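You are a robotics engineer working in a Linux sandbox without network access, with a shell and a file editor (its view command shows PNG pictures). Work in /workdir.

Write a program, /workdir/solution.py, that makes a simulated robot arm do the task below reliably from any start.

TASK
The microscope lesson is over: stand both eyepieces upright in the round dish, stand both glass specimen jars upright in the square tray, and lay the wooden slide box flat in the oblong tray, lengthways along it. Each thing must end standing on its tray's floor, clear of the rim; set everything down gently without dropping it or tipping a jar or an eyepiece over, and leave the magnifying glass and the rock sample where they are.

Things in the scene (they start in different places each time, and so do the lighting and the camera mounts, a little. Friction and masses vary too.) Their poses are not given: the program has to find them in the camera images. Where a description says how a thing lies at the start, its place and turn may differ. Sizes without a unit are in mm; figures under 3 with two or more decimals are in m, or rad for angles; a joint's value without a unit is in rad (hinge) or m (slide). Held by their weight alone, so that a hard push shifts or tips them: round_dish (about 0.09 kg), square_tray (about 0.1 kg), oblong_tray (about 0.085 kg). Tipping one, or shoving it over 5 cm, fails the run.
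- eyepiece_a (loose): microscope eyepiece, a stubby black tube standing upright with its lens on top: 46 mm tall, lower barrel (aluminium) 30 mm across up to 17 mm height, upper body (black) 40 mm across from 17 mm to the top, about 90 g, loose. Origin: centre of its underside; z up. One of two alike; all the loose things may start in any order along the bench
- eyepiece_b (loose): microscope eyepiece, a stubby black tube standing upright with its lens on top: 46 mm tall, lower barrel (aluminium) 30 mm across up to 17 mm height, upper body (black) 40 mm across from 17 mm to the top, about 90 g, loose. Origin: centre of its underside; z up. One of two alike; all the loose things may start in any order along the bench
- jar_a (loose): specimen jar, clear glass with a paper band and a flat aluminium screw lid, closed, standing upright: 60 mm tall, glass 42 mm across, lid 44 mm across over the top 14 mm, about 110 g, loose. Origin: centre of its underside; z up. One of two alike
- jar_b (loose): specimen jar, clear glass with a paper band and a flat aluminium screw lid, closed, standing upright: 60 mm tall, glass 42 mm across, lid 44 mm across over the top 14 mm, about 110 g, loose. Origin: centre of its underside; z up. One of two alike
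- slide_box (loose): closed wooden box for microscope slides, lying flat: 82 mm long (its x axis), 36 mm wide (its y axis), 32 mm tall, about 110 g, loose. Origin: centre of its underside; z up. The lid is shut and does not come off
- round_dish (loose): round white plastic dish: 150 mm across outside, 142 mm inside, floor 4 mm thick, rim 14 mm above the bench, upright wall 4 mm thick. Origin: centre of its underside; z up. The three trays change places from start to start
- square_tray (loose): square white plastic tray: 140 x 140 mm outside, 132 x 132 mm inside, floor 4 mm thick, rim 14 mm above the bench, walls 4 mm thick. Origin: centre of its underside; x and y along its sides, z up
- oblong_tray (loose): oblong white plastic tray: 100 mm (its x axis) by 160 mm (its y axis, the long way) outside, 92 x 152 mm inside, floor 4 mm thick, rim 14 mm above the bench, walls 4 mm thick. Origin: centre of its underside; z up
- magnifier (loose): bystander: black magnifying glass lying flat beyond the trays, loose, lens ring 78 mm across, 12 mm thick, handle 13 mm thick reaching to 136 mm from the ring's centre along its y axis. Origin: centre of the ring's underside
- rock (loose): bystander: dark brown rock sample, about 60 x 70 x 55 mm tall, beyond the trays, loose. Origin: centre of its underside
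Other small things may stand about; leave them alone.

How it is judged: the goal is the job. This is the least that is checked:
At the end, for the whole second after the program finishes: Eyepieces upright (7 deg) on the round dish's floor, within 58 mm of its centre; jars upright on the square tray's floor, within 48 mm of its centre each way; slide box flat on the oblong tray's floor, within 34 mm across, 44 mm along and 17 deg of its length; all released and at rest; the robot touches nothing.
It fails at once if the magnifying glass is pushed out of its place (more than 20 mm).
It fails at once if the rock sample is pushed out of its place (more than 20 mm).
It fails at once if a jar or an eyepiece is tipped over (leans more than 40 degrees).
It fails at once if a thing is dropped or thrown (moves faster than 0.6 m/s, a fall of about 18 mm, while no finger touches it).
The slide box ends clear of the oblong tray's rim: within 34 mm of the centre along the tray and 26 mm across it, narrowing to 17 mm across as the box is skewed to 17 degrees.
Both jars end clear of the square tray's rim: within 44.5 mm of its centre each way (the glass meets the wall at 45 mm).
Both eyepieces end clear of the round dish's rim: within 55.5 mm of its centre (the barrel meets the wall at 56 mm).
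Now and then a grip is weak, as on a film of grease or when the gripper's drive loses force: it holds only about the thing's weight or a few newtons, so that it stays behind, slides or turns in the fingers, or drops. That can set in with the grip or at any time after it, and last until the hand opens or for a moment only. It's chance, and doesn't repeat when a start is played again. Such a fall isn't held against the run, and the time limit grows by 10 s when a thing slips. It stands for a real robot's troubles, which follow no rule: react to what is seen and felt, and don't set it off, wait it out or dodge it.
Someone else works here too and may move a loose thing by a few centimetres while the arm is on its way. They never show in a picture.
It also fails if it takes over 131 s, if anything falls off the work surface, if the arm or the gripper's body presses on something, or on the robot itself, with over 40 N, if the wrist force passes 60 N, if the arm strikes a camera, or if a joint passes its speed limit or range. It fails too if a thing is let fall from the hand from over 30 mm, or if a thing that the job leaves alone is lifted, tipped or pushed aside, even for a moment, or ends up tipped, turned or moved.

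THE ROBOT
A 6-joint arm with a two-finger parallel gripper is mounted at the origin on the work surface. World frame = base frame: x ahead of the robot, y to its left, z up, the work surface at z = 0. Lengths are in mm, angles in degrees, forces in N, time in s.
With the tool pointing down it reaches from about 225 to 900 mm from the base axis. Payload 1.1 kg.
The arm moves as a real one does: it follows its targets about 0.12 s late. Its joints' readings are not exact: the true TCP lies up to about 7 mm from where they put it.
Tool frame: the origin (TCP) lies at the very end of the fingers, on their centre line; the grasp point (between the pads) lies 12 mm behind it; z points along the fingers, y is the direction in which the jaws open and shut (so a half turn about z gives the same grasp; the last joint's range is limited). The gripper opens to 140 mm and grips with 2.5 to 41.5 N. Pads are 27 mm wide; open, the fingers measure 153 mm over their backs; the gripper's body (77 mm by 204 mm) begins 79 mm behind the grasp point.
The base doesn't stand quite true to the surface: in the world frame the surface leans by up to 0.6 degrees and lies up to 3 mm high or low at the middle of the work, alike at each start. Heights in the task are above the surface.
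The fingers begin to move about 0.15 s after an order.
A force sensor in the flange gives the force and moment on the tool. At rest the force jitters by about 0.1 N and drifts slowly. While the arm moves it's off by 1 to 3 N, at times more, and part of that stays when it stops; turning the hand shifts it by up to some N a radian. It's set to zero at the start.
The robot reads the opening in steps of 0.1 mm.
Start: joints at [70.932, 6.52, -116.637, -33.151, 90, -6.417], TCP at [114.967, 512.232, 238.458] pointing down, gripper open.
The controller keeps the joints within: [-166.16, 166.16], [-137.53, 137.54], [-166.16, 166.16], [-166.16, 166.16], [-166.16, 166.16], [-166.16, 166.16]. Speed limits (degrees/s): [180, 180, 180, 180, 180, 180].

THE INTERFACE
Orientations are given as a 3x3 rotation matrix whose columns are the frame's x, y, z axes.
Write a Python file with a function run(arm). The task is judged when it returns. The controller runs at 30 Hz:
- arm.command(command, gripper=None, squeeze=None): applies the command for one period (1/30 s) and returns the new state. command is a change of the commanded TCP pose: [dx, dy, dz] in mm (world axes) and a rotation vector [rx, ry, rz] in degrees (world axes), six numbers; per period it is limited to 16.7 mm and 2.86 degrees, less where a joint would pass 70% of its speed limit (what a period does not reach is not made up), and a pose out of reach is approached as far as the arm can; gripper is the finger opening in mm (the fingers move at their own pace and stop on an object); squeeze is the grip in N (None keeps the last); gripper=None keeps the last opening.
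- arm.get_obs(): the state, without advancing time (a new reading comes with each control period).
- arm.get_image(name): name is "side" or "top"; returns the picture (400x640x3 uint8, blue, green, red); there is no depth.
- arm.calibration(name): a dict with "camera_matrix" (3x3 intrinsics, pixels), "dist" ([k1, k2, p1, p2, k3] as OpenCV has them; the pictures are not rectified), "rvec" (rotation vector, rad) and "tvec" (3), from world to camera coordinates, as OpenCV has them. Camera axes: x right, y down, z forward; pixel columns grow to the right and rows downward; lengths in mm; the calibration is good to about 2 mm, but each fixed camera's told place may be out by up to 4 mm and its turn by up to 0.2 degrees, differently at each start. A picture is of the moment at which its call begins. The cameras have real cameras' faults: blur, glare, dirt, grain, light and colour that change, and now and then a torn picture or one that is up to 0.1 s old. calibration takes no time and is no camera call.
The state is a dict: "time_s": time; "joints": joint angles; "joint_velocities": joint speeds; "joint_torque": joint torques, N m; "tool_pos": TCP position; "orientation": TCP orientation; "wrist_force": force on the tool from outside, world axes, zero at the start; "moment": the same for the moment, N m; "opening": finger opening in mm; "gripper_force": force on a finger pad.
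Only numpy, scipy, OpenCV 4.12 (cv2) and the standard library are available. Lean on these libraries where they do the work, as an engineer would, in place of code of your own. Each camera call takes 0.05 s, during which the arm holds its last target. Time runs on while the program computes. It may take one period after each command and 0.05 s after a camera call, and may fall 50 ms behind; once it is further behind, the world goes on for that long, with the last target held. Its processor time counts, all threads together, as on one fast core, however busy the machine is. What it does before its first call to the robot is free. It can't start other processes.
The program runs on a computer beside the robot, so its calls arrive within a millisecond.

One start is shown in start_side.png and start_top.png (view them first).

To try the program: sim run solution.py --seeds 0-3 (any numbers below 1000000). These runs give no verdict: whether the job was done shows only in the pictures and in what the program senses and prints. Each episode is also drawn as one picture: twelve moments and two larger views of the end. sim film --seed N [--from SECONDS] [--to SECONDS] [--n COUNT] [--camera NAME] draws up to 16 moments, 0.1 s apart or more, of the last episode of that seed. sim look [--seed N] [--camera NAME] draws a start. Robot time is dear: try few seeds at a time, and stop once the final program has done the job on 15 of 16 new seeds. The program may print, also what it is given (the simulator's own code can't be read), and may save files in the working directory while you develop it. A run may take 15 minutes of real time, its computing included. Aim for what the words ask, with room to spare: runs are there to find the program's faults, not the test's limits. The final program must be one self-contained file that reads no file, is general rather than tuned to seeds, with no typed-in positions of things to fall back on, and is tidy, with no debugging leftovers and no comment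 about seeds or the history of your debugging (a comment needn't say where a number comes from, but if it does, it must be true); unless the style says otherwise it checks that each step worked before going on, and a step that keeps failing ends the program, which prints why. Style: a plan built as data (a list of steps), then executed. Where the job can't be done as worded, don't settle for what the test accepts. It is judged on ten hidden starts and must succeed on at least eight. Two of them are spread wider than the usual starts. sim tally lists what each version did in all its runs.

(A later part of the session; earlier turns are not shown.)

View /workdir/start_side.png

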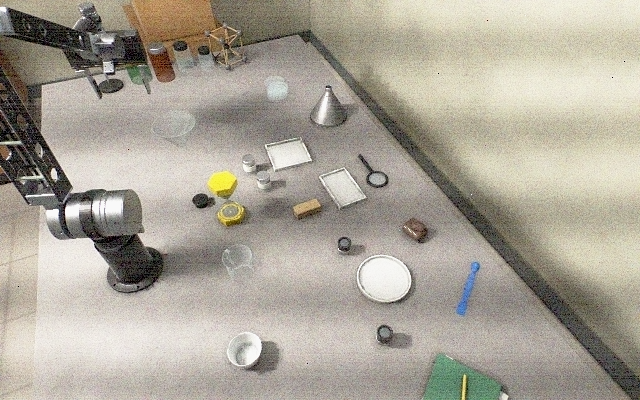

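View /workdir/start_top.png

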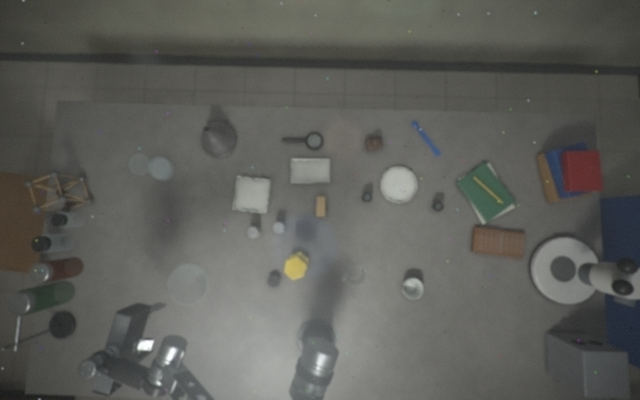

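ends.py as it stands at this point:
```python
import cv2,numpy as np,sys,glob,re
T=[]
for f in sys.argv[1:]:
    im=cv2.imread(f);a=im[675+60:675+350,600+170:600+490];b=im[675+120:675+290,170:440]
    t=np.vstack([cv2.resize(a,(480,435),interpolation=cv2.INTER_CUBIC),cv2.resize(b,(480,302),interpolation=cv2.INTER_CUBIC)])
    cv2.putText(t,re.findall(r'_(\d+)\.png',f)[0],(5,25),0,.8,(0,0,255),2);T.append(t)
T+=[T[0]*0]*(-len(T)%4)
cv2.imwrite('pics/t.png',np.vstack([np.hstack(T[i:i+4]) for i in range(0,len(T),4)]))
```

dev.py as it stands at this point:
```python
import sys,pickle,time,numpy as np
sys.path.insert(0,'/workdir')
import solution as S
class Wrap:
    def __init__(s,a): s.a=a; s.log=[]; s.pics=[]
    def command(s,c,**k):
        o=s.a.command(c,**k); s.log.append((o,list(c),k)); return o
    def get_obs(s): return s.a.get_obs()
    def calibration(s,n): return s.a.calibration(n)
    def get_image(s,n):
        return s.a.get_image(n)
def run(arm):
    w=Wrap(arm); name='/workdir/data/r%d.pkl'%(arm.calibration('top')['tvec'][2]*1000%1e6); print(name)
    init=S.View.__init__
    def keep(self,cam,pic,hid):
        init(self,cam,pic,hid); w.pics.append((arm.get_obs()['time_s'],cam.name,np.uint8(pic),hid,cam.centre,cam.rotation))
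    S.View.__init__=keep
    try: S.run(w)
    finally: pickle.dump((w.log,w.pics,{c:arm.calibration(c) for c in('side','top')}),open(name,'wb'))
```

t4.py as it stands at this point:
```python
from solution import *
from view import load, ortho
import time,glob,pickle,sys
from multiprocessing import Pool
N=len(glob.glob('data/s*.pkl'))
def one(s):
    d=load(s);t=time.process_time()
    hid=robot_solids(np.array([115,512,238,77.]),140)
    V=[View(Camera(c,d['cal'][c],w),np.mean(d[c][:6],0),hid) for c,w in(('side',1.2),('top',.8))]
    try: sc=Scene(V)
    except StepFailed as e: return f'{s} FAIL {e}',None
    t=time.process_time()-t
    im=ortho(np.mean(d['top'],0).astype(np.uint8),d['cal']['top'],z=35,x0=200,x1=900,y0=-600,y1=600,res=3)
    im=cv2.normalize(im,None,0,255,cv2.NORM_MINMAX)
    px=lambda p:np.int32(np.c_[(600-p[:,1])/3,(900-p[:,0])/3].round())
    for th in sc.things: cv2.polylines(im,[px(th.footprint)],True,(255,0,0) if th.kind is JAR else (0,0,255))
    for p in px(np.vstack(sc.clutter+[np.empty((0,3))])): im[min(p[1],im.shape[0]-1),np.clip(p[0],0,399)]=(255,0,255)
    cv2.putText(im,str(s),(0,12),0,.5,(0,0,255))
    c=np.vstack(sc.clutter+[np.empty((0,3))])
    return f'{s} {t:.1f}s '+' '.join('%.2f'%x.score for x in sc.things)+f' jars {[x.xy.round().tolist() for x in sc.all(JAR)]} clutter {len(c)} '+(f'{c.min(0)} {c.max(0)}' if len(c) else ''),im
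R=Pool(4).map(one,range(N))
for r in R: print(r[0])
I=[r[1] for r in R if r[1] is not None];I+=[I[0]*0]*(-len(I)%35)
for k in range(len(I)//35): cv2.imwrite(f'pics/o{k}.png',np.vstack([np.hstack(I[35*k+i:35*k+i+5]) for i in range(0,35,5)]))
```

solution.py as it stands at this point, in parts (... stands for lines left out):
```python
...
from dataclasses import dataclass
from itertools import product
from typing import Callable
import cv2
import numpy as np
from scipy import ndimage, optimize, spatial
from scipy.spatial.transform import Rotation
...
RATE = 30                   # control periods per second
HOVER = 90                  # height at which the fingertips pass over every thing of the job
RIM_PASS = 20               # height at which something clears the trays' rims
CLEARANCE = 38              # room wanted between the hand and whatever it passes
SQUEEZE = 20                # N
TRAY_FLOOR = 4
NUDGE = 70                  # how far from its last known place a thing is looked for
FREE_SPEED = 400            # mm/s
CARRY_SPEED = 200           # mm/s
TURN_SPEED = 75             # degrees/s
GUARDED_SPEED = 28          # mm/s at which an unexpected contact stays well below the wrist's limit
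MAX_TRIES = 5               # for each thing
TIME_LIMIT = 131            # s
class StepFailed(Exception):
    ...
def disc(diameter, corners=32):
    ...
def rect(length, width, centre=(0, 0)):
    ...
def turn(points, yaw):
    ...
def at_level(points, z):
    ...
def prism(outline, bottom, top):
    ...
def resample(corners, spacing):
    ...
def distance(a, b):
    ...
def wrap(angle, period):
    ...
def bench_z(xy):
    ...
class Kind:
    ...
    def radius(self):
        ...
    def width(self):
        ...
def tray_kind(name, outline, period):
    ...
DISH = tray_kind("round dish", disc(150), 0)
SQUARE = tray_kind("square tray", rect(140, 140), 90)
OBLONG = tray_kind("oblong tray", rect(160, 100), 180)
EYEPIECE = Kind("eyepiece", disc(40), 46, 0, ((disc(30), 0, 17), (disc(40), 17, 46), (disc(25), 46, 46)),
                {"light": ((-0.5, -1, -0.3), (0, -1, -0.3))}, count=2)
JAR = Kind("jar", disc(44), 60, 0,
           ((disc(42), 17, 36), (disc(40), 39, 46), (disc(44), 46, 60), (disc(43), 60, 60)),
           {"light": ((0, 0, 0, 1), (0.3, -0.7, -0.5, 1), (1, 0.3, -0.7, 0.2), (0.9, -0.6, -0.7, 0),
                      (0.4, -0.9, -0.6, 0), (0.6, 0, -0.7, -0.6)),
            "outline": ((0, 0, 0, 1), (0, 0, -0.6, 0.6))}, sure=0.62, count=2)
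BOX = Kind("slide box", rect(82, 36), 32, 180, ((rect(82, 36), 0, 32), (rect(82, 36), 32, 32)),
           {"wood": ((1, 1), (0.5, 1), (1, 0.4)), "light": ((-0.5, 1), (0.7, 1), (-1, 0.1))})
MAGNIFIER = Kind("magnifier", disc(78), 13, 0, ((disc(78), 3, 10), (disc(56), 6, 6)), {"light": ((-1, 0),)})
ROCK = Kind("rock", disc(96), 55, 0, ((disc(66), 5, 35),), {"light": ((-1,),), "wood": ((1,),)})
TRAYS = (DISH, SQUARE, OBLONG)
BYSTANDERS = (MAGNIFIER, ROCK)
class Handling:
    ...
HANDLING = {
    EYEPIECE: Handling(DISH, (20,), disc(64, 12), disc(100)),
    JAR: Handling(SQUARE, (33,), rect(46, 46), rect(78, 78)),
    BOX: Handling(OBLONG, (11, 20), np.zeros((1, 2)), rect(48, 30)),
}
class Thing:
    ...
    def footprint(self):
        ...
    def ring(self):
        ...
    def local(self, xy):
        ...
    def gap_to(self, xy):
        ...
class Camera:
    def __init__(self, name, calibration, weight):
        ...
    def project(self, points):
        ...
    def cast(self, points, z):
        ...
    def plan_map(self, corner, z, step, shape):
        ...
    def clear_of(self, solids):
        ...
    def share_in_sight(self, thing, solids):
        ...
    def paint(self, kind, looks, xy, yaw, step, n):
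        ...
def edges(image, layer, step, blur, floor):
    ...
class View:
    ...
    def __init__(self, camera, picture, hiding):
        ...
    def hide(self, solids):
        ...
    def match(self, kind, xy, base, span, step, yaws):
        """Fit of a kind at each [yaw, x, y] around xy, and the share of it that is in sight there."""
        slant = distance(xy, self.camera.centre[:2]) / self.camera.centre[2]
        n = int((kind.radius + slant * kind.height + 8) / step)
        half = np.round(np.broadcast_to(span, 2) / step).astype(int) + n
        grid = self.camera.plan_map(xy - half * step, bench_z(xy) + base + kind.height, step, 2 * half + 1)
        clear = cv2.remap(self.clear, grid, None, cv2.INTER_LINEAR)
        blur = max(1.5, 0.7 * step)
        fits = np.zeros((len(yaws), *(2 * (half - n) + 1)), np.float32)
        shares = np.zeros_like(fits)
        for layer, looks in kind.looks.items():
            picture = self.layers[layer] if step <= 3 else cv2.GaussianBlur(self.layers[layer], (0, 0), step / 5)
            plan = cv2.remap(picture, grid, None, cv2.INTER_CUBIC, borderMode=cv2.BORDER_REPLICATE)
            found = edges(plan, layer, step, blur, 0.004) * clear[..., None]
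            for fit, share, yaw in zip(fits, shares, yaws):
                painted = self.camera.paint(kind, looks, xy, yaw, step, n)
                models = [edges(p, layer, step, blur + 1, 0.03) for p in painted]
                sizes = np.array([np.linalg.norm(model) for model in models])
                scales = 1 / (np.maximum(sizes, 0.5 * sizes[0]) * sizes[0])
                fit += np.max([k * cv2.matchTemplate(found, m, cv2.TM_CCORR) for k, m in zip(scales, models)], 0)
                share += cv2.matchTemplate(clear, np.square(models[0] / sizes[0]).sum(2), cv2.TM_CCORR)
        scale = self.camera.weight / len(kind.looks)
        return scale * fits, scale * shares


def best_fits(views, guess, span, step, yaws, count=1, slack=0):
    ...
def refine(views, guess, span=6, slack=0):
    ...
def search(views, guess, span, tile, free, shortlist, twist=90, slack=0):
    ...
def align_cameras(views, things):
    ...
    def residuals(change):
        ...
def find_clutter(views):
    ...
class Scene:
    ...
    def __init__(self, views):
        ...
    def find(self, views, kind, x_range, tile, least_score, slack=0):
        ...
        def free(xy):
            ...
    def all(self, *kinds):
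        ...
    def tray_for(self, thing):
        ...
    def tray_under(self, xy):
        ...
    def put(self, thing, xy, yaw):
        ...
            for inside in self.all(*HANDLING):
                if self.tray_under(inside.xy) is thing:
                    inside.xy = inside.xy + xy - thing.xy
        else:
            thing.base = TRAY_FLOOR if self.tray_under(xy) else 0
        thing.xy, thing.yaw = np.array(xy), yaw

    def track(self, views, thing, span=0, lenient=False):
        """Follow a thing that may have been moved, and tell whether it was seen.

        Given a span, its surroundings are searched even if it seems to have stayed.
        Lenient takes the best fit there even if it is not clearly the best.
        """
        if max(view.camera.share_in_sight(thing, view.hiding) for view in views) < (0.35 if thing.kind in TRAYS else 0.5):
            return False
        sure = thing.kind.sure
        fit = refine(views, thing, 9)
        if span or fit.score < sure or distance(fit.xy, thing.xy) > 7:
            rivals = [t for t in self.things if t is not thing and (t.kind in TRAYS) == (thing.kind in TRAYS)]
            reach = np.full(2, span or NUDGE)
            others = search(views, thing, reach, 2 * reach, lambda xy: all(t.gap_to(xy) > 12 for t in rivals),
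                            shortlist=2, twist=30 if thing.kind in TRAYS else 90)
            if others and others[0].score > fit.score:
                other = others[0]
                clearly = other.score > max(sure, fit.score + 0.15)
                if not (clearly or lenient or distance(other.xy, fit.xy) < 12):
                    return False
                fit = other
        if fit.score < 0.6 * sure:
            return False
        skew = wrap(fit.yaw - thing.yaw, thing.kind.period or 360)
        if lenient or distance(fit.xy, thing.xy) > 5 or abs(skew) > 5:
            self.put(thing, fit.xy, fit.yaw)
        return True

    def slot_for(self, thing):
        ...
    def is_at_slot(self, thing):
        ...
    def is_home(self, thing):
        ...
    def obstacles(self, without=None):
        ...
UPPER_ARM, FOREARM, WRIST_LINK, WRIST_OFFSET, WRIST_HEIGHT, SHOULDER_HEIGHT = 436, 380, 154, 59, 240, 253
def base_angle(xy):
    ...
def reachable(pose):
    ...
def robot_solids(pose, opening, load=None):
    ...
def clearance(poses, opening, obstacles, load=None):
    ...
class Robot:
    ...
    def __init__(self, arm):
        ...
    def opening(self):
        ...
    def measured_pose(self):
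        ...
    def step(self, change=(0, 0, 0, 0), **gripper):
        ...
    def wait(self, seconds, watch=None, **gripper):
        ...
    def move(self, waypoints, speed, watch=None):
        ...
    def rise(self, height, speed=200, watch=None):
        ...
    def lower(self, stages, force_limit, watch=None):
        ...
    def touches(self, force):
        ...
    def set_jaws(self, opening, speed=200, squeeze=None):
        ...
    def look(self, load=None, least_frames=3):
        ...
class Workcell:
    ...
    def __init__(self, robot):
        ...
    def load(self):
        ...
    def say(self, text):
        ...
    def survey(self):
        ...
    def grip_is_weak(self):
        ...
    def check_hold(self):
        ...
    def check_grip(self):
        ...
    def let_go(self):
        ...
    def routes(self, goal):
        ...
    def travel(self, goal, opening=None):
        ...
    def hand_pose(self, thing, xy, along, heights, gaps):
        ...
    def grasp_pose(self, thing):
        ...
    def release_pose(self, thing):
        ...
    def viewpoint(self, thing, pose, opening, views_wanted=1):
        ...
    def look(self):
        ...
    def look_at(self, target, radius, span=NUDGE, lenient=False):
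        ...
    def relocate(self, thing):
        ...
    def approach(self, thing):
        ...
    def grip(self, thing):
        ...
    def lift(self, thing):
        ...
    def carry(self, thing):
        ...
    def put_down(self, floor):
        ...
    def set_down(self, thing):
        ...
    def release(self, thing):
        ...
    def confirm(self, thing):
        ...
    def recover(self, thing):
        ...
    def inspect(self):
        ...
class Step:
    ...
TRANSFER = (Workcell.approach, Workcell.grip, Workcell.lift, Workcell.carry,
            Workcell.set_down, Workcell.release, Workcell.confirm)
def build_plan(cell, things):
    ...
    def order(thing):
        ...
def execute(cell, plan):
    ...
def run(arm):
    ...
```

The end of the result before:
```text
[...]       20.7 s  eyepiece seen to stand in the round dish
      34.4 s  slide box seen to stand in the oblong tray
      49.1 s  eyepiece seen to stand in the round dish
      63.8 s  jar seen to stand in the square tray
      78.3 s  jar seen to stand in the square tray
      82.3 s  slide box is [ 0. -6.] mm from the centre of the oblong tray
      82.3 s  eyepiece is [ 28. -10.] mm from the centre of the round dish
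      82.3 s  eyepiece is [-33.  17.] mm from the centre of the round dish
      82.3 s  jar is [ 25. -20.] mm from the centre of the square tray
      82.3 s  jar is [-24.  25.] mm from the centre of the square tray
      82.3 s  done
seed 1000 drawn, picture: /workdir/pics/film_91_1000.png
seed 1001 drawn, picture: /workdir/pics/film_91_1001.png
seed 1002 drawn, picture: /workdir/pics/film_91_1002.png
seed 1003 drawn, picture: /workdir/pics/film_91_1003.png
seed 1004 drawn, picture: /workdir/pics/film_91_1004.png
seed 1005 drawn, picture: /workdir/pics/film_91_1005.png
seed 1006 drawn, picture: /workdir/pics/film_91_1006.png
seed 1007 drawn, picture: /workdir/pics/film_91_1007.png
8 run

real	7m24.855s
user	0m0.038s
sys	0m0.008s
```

```bash
cd /workdir; python3 ends.py pics/film_91_100{0..7}.png; cp pics/t.png pics/e.png; sim run dev.py --seeds 1000 | head -30
```

View /workdir/pics/e.png

```text
seed 1000: ran (131.71 s, 11.28 s of it while the program computed)
  peaks (forces smoothed over 0.04 s; joint_speed as a share of its limit): {'wrist_N': 3.28, 'joint_speed': 0.3}; upsets: ['eyepiece_a was moved 30 mm at 36.0 s']
  printed:
    /workdir/data/r148898.pkl
      19.8 s  jar seen to stand in the square tray
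      34.2 s  jar felt to stand in the square tray
      36.6 s  the eyepiece has moved by [-10.  28.]
      36.6 s  the jar has moved by [-28. -44.]
      41.4 s  lift failed: the grip on the eyepiece has gone weak
      57.4 s  eyepiece seen to stand in the round dish
      72.4 s  eyepiece seen to stand in the round dish
      88.7 s  slide box seen to stand in the oblong tray
      93.2 s  slide box is [-0.  1.] mm from the centre of the oblong tray
      93.2 s  eyepiece is [-20. -28.] mm from the centre of the round dish
      93.2 s  eyepiece is [12. 29.] mm from the centre of the round dish
      93.2 s  jar is [-55. -64.] mm from the centre of the square tray
      93.2 s  jar is [24. 25.] mm from the centre of the square tray
     101.6 s  grip failed: the jaws shut to 37.1 mm, not on the jar
     108.4 s  grip failed: the jaws shut to 37.1 mm, not on the jar
     115.2 s  grip failed: the jaws shut to 37.1 mm, not on the jar
     121.9 s  grip failed: the jaws shut to 37.1 mm, not on the jar
     128.6 s  grip failed: the jaws shut to 37.1 mm, not on the jar
    stopped: 5 tries at the jar failed; the last: the jaws shut to 37.1 mm, not on the jar
seed 1000 drawn, picture: /workdir/pics/film_92_1000.png
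1 run
```

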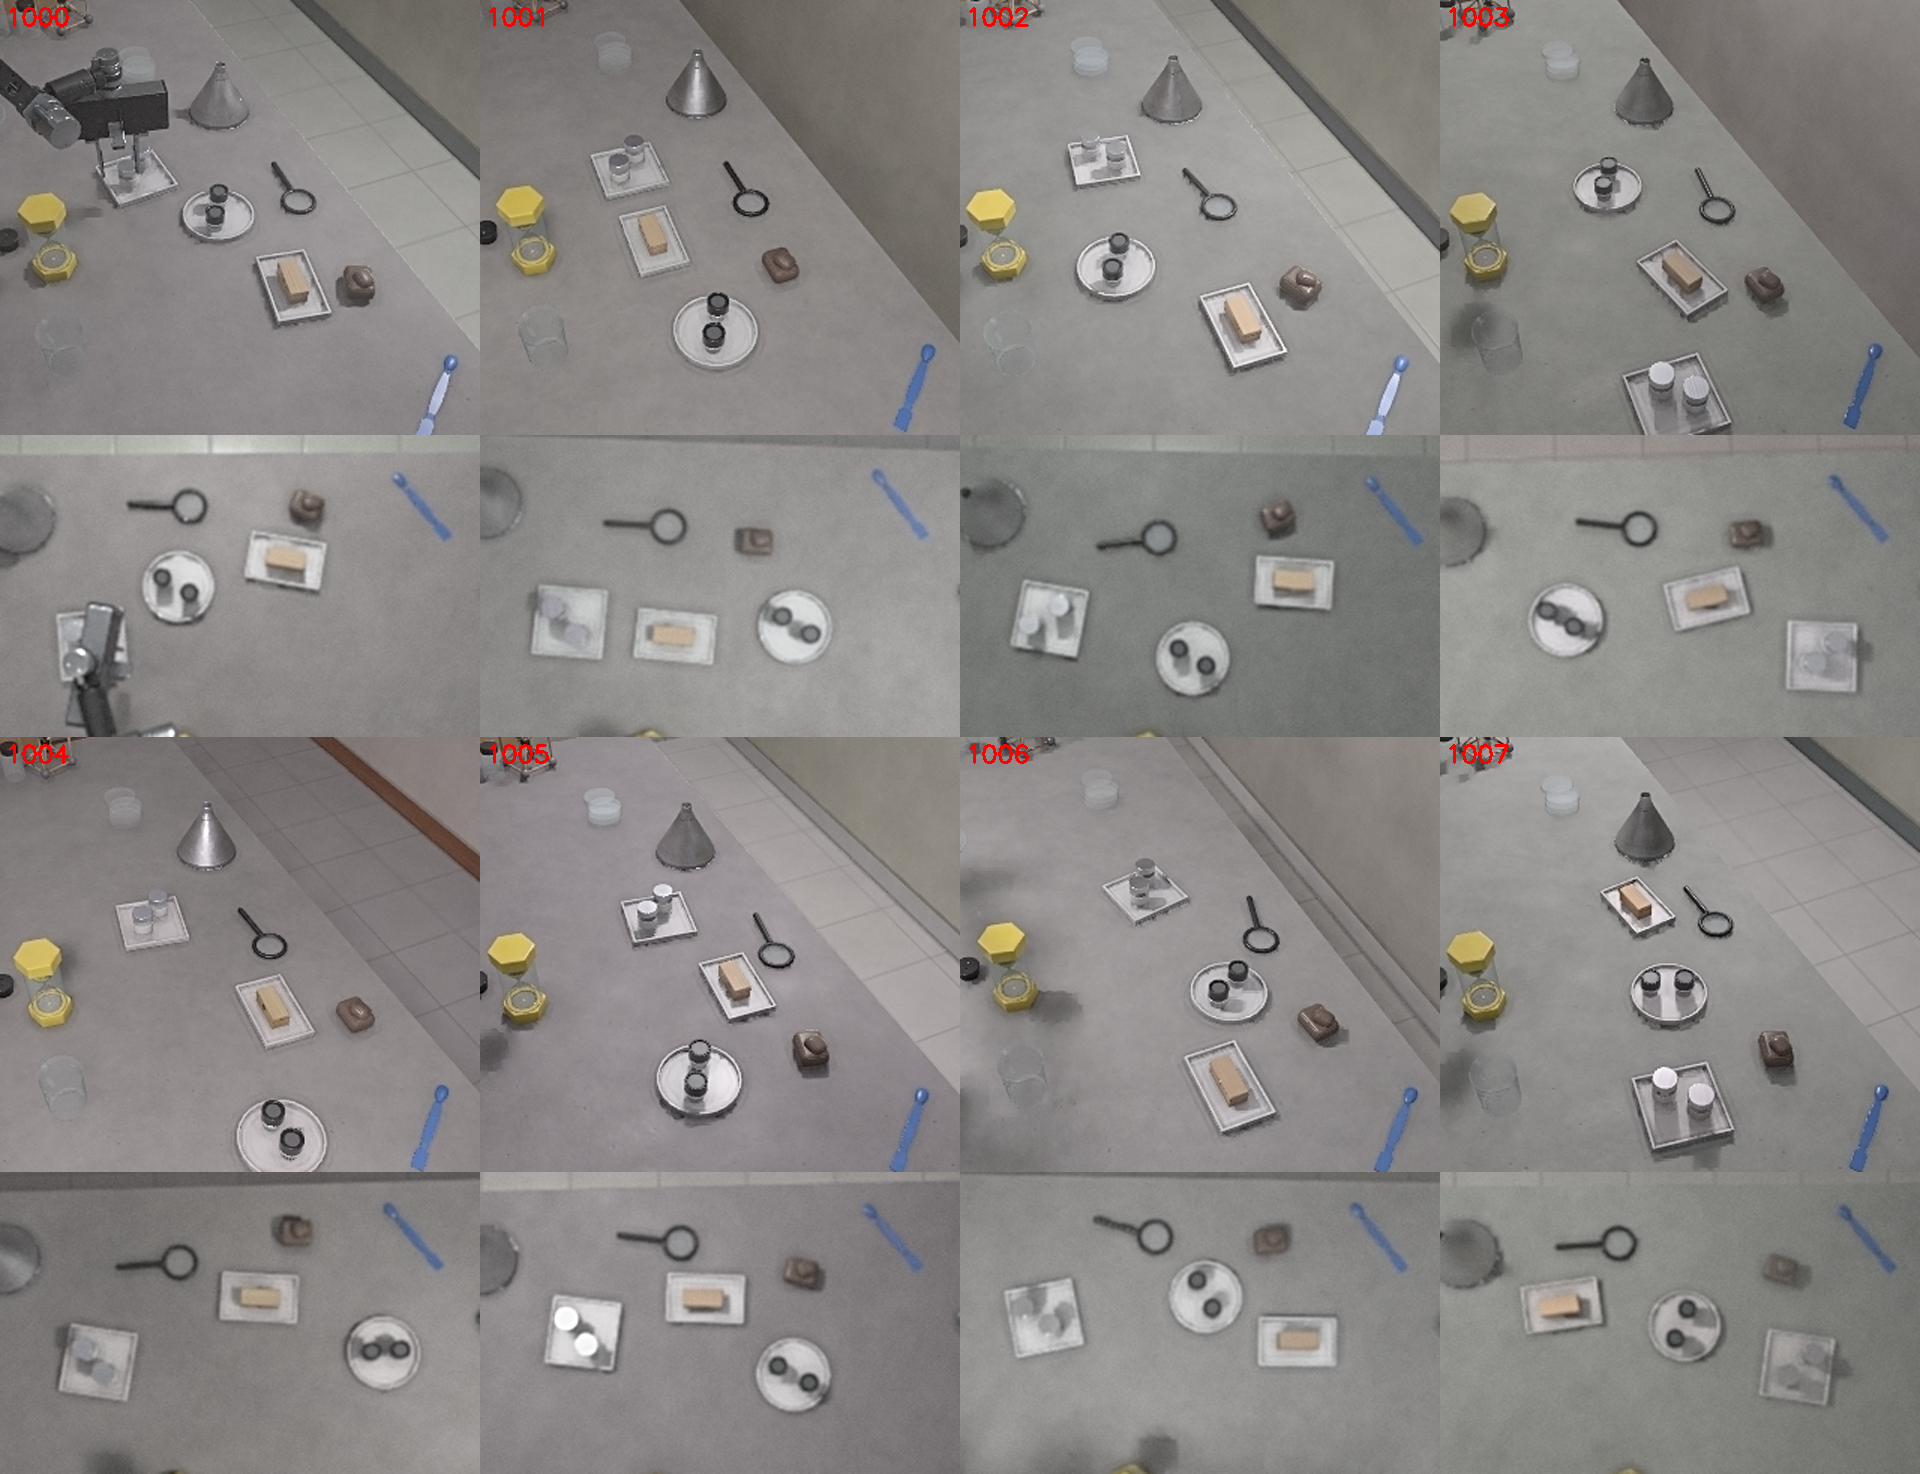

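```bash
cd /workdir; cat > t9.py <<'E'
from solution import *
import pickle
log,pics,cal=pickle.load(open('data/r148898.pkl','rb'))
def views(i):
    V=[]
    for (t,n,im,hid,_,_),(_,_,_,_,c,R) in zip(pics[i:i+2],pics[-2:]):
        cam=Camera(n,cal[n],1.2 if n=='side' else .8);cam.centre=c;cam.rotation=R;V.append(View(cam,im,hid))
    return V
P=[log[i][0]['tool_pos'][:2] for i in range(10,len(log)) if 43<log[i-9][0]['opening']<44 and 43<log[i-1][0]['opening']<44.2 and log[i][0]['opening']>=44.2 and log[i][0]['tool_pos'][2]<50]
p=P[1];ph=p+[-28,-44];print(P)
for i in range(0,len(pics),2):
    V=views(i)
    print(round(pics[i][0],1),[[ '%.2f'%refine(vs,Thing(JAR,q,base=4),7).score for vs in (V,V[:1],V[1:])]+['%.1f'%v.camera.share_in_sight(Thing(JAR,q),v.hiding) for v in V] for q in (p,ph)])
i=[i for i in range(0,len(pics),2) if 35.5<pics[i][0]<36.8][0]
cv2.imwrite('pics/t.png',np.vstack([np.hstack([cv2.normalize(cv2.remap(v.layers['light']-.5*(1-v.clear),v.camera.plan_map(p-[120,140],66,.6,(400,460)),None,2)[::-1,::-1],None,0,255,cv2.NORM_MINMAX).astype(np.uint8) for v in views(k)]) for k in (0,i)]))
E
python3 t9.py
```

View /workdir/pics/t.png

```text
[array([548.87558294, 297.1183792 ]), array([507.02020035, 247.3149663 ])]
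0.5 [['0.10', '0.13', '0.07', '1.0', '1.0'], ['0.27', '0.19', '0.42', '1.0', '1.0']]
6.5 [['0.08', '0.11', '0.10', '1.0', '1.0'], ['0.26', '0.17', '0.42', '1.0', '1.0']]
14.5 [['0.15', '0.19', '0.15', '1.0', '1.0'], ['0.24', '0.23', '0.21', '1.0', '0.5']]
20.1 [['0.23', '0.25', '0.02', '1.0', '0.0'], ['0.16', '0.16', '0.02', '1.0', '0.0']]
22.2 [['0.20', '0.00', '0.30', '0.0', '0.6'], ['0.19', '0.19', '0.01', '0.5', '0.0']]
29.7 [['0.15', '0.14', '0.02', '0.2', '0.0'], ['0.42', '0.21', '0.55', '0.9', '0.8']]
34.5 [['0.31', '0.33', '0.16', '1.0', '0.2'], ['0.48', '0.44', '0.54', '1.0', '0.8']]
36.9 [['0.33', '0.00', '0.39', '0.0', '1.0'], ['0.63', '0.13', '0.63', '0.2', '1.0']]
45.9 [['0.32', '0.00', '0.38', '0.0', '1.0'], ['0.63', '0.13', '0.63', '0.2', '1.0']]
53.1 [['0.38', '0.39', '0.39', '1.0', '1.0'], ['0.53', '0.46', '0.63', '1.0', '0.9']]
57.7 [['0.37', '0.38', '0.38', '1.0', '1.0'], ['0.53', '0.47', '0.64', '1.0', '0.9']]
60.1 [['0.40', '0.40', '0.42', '1.0', '1.0'], ['0.48', '0.40', '0.61', '1.0', '1.0']]
68.0 [['0.50', '0.31', '0.39', '0.5', '1.0'], ['0.53', '0.47', '0.62', '1.0', '1.0']]
72.7 [['0.46', '0.47', '0.39', '0.9', '1.0'], ['0.53', '0.47', '0.61', '1.0', '1.0']]
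75.3 [['0.41', '0.43', '0.41', '1.0', '1.0'], ['0.47', '0.37', '0.61', '0.8', '1.0']]
84.2 [['0.34', '0.03', '0.41', '0.1', '1.0'], ['0.67', '0.45', '0.61', '0.8', '1.0']]
89.1 [['0.59', '0.27', '0.41', '0.4', '1.0'], ['0.54', '0.49', '0.62', '1.0', '1.0']]
93.5 [['0.40', '0.41', '0.40', '1.0', '1.0'], ['0.52', '0.47', '0.62', '1.0', '1.0']]
97.4 [['0.38', '0.38', '0.00', '1.0', '0.0'], ['0.49', '0.48', '0.06', '1.0', '0.0']]
103.8 [['0.42', '0.42', '0.00', '0.9', '0.0'], ['0.49', '0.48', '0.06', '1.0', '0.0']]
110.7 [['0.42', '0.42', '0.00', '0.9', '0.0'], ['0.49', '0.49', '0.06', '1.0', '0.0']]
117.4 [['0.43', '0.43', '0.00', '0.9', '0.0'], ['0.49', '0.49', '0.06', '1.0', '0.0']]
124.2 [['0.43', '0.43', '0.00', '0.9', '0.0'], ['0.48', '0.48', '0.06', '1.0', '0.0']]
Traceback (most recent call last):
  File "/workdir/t9.py", line 14, in <module>
    i=[i for i in range(0,len(pics),2) if 35.5<pics[i][0]<36.8][0]
      ~~~~~~~~~~~~~~~~~~~~~~~~~~~~~~~~~~~~~~~~~~~~~~~~~~~~~~~~~^^^
IndexError: list index out of range
```

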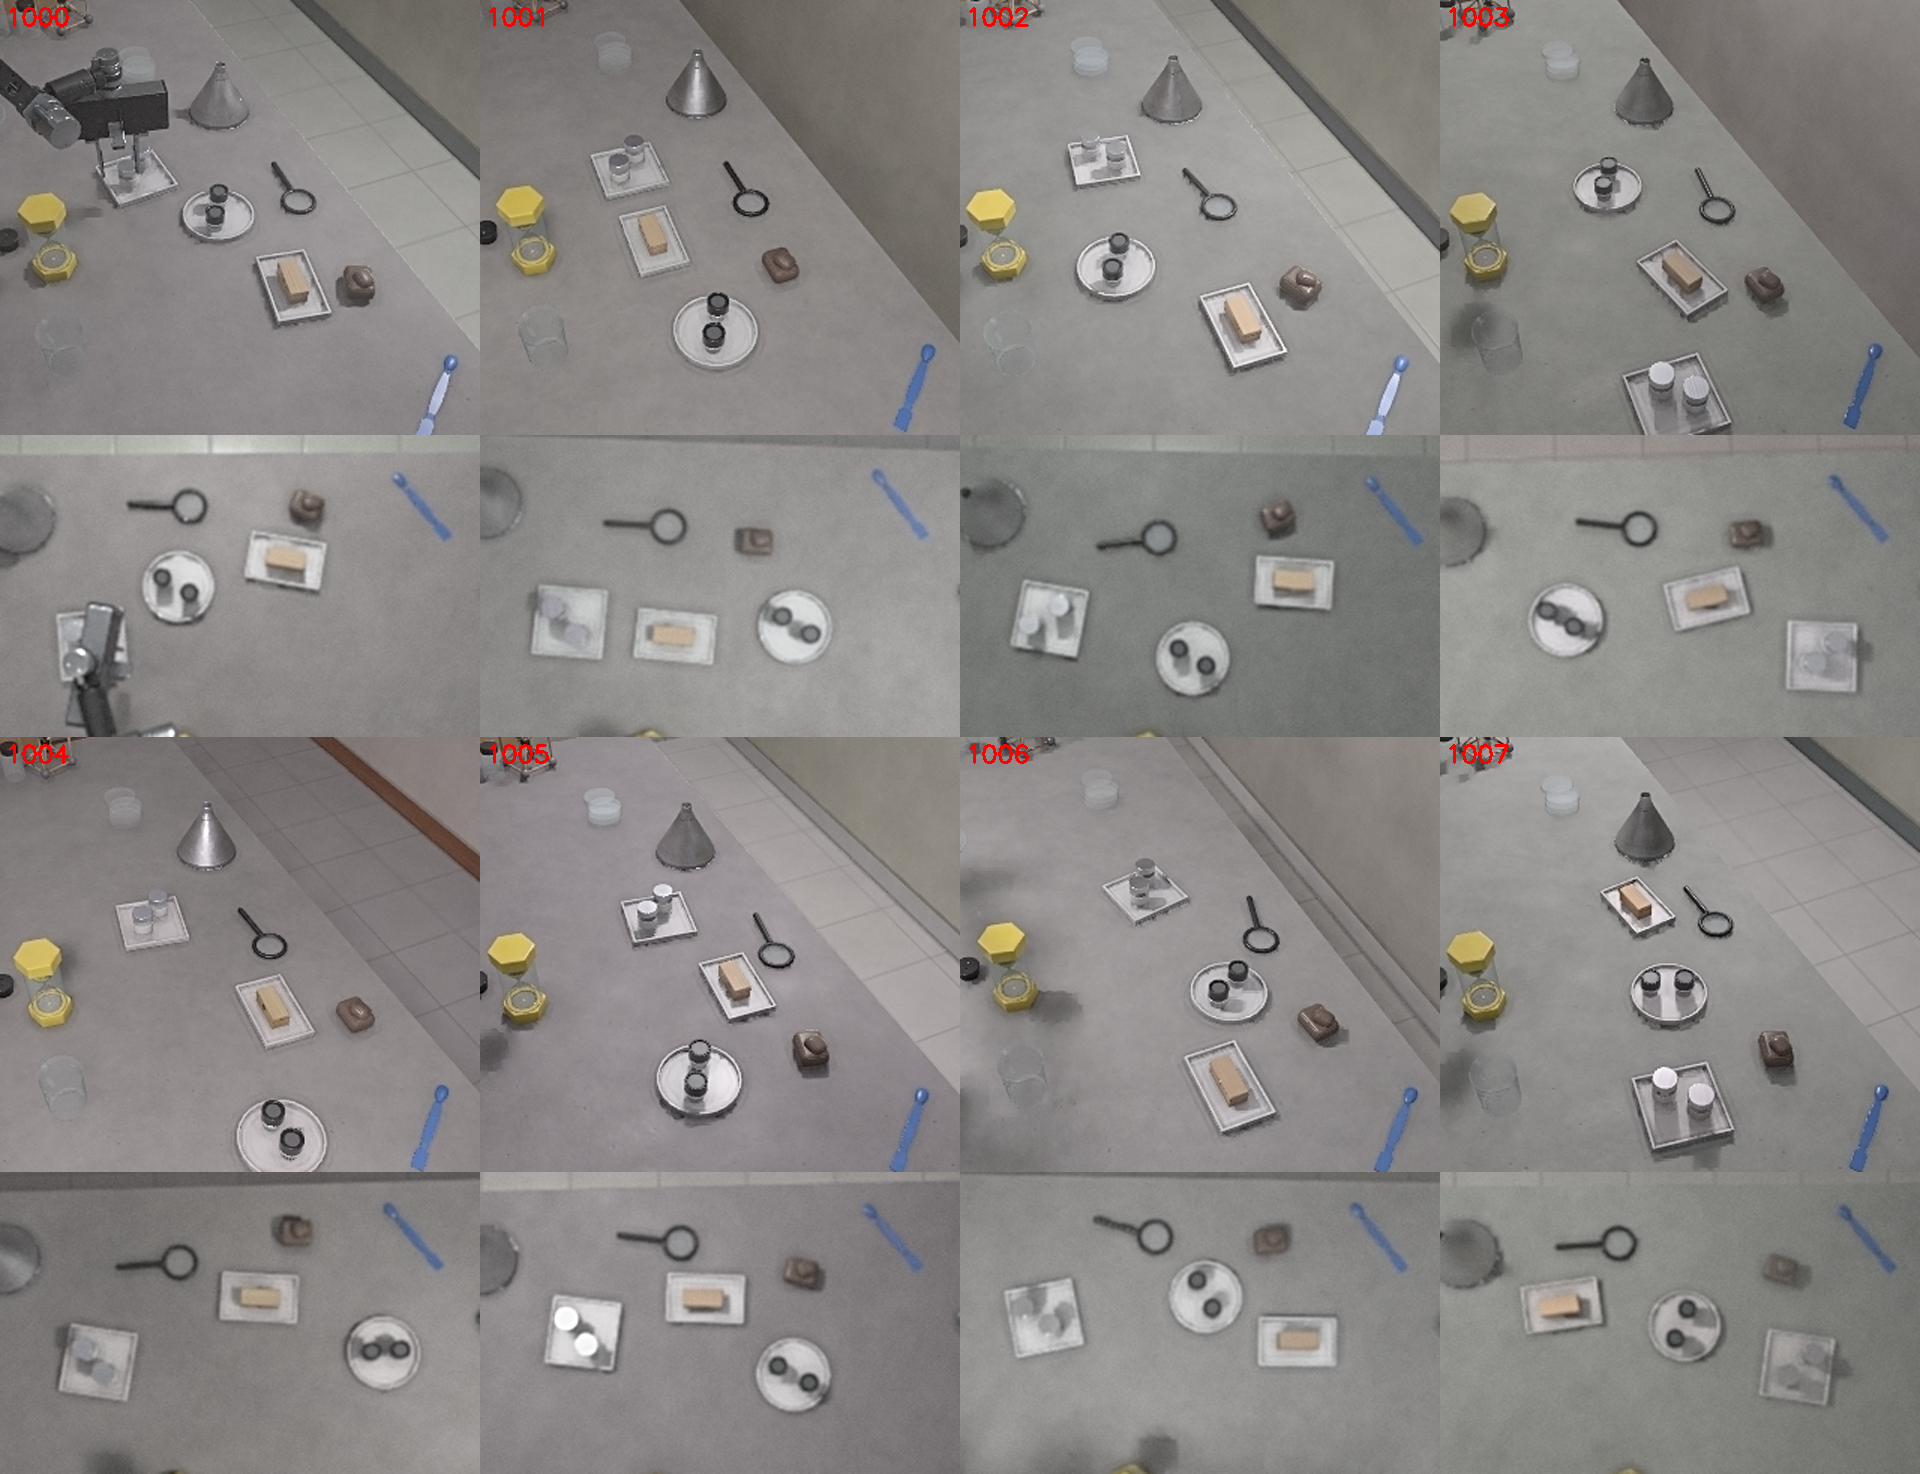

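```bash
cd /workdir; python3 - <<'E'
s=open('solution.py').read()
def rep(a,b):
    global s
    assert s.count(a)==1,(s.count(a),a)
    s=s.replace(a,b)
def between(a,b,new):
    global s
    i=s.index(a);j=s.index(b,i) if b else len(s)
    s=s[:i]+new+s[j:]
rep('''                share += cv2.matchTemplate(clear, np.square(models[0] / sizes[0]).sum(2), cv2.TM_CCORR)
''','''                share += 1 if clear.all() else np.max(
                    [cv2.matchTemplate(clear, np.square(m / size).sum(2), cv2.TM_CCORR)
                     for m, size in zip(models, sizes + 1e-6)], 0)
''')
between("        if max(view.camera.share_in_sight(thing, view.hiding)","        skew =",'''        in_sight = max(view.camera.share_in_sight(thing, view.hiding) for view in views)
        if in_sight < (0.35 if thing.kind in TRAYS else 0.5):
            return False
        sure = thing.kind.sure
        fit = refine(views, thing, 9)
        strayed = distance(fit.xy, thing.xy) > 8.5
        # In a white tray a jar fits hardly better than a corner does, so it is sought only if its place is empty.
        faint = thing.kind is JAR and thing.base > 0
        if span or (fit.score < 0.2 if faint else fit.score < sure or strayed):
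            other = self.seek(views, thing, span or NUDGE)
            if other and other.score > fit.score:
                clearly = other.score > max(sure, fit.score + 0.15)
                if not (clearly or lenient or distance(other.xy, fit.xy) < 12):
                    return False
                fit = other
        elif strayed:
            return False
        if fit.score < 0.6 * sure:
            return False
''')
rep('''    def track(self''','''    def seek(self, views, thing, span):
        """The best fit within a span of a thing's last known place, marked down for being far from it."""
        rivals = [t for t in self.things if t is not thing and (t.kind in TRAYS) == (thing.kind in TRAYS)]
        fits = search(views, thing, np.full(2, span), 2 * span, lambda xy: all(t.gap_to(xy) > 12 for t in rivals),
                      shortlist=2, twist=30 if thing.kind in TRAYS else 90)
        for fit in fits:
            fit.score -= 0.004 * max(distance(fit.xy, thing.xy) - 20, 0)
        return max(fits, key=lambda fit: fit.score, default=None)

    def track(self''')
open('solution.py','w').write(s)
E
awk 'length>120{print FNR": "length}' solution.py; sed -i '/^i=\[i for/,$d' t9.py; python3 t9.py | sed -n '8,19p'; OMP_NUM_THREADS=1 OPENBLAS_NUM_THREADS=1 python3 t4.py | awk '{m=9; for(i=3;i<=12;i++) if($i<m)m=$i; printf "%s:%s:%s ",$1,$2,m}'; echo; sim run solution.py --seeds 1000
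```

```text
34.5 [['0.28', '0.32', '0.16', '1.0', '0.2'], ['0.46', '0.44', '0.51', '1.0', '0.8']]
36.9 [['0.33', '0.00', '0.39', '0.0', '1.0'], ['0.55', '0.13', '0.63', '0.2', '1.0']]
45.9 [['0.32', '0.00', '0.38', '0.0', '1.0'], ['0.55', '0.13', '0.63', '0.2', '1.0']]
53.1 [['0.38', '0.39', '0.39', '1.0', '1.0'], ['0.53', '0.46', '0.63', '1.0', '0.9']]
57.7 [['0.37', '0.38', '0.38', '1.0', '1.0'], ['0.53', '0.47', '0.63', '1.0', '0.9']]
60.1 [['0.40', '0.40', '0.42', '1.0', '1.0'], ['0.48', '0.40', '0.61', '1.0', '1.0']]
68.0 [['0.39', '0.31', '0.39', '0.5', '1.0'], ['0.53', '0.47', '0.62', '1.0', '1.0']]
72.7 [['0.40', '0.42', '0.39', '0.9', '1.0'], ['0.53', '0.47', '0.61', '1.0', '1.0']]
75.3 [['0.41', '0.43', '0.41', '1.0', '1.0'], ['0.47', '0.37', '0.61', '0.8', '1.0']]
84.2 [['0.34', '0.03', '0.41', '0.1', '1.0'], ['0.54', '0.45', '0.61', '0.8', '1.0']]
89.1 [['0.44', '0.27', '0.41', '0.4', '1.0'], ['0.53', '0.48', '0.62', '1.0', '1.0']]
93.5 [['0.40', '0.41', '0.40', '1.0', '1.0'], ['0.52', '0.47', '0.62', '1.0', '1.0']]
0:4.9s:0.62 1:5.2s:0.64 2:4.9s:0.63 3:5.1s:0.61 4:4.2s:0.64 5:4.4s:0.63 6:4.4s:0.67 7:4.9s:0.65 8:5.5s:0.63 9:5.0s:0.62 10:4.8s:0.63 11:5.4s:0.57 12:5.2s:0.64 13:5.2s:0.59 14:5.0s:0.60 15:5.8s:0.73 16:5.1s:0.62 17:4.9s:0.60 18:5.3s:0.59 19:5.4s:0.65 20:5.6s:0.63 21:5.2s:0.55 22:4.9s:0.59 23:4.6s:0.72 24:4.8s:0.51 25:4.6s:0.57 26:4.8s:0.66 27:5.1s:0.65 28:5.2s:0.47 29:5.5s:0.57 30:4.4s:0.55 31:4.6s:0.65 32:4.3s:0.60 33:4.4s:0.56 34:4.0s:0.58 35:5.6s:0.63 36:4.5s:0.54 37:4.6s:0.64 38:3.8s:0.53 39:4.6s:0.55 40:4.4s:0.59 41:4.2s:0.56 42:4.4s:0.67 43:4.7s:0.63 44:4.8s:0.62 45:4.4s:0.48 46:5.2s:0.66 47:5.7s:0.58 48:5.0s:0.60 49:5.4s:0.62 50:5.8s:0.60 51:4.3s:0.64 52:4.9s:0.65 53:5.9s:0.62 54:4.9s:0.60 55:5.6s:0.60 56:5.1s:0.68 57:5.0s:0.69 58:5.8s:0.59 59:5.4s:0.53 60:5.8s:0.63 61:5.4s:0.69 62:5.4s:0.56 63:4.2s:0.47 
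seed 1000: ran (96.29 s, 8.78 s of it while the program computed)
  peaks (forces smoothed over 0.04 s; joint_speed as a share of its limit): {'wrist_N': 3.28, 'joint_speed': 0.3}; upsets: ['eyepiece_a was moved 30 mm at 37.0 s']
  printed:
      21.0 s  jar seen to stand in the square tray
      35.3 s  jar felt to stand in the square tray
      37.6 s  the eyepiece has moved by [-10.  28.]
      42.0 s  lift failed: the grip on the eyepiece has gone weak
      58.0 s  eyepiece seen to stand in the round dish
      72.9 s  eyepiece seen to stand in the round dish
      89.1 s  slide box seen to stand in the oblong tray
      93.5 s  slide box is [-0.  1.] mm from the centre of the oblong tray
      93.5 s  eyepiece is [-20. -28.] mm from the centre of the round dish
      93.5 s  eyepiece is [12. 29.] mm from the centre of the round dish
      93.5 s  jar is [-24. -22.] mm from the centre of the square tray
      93.5 s  jar is [23. 25.] mm from the centre of the square tray
      93.5 s  done
seed 1000 drawn, picture: /workdir/pics/film_93_1000.png
1 run
```

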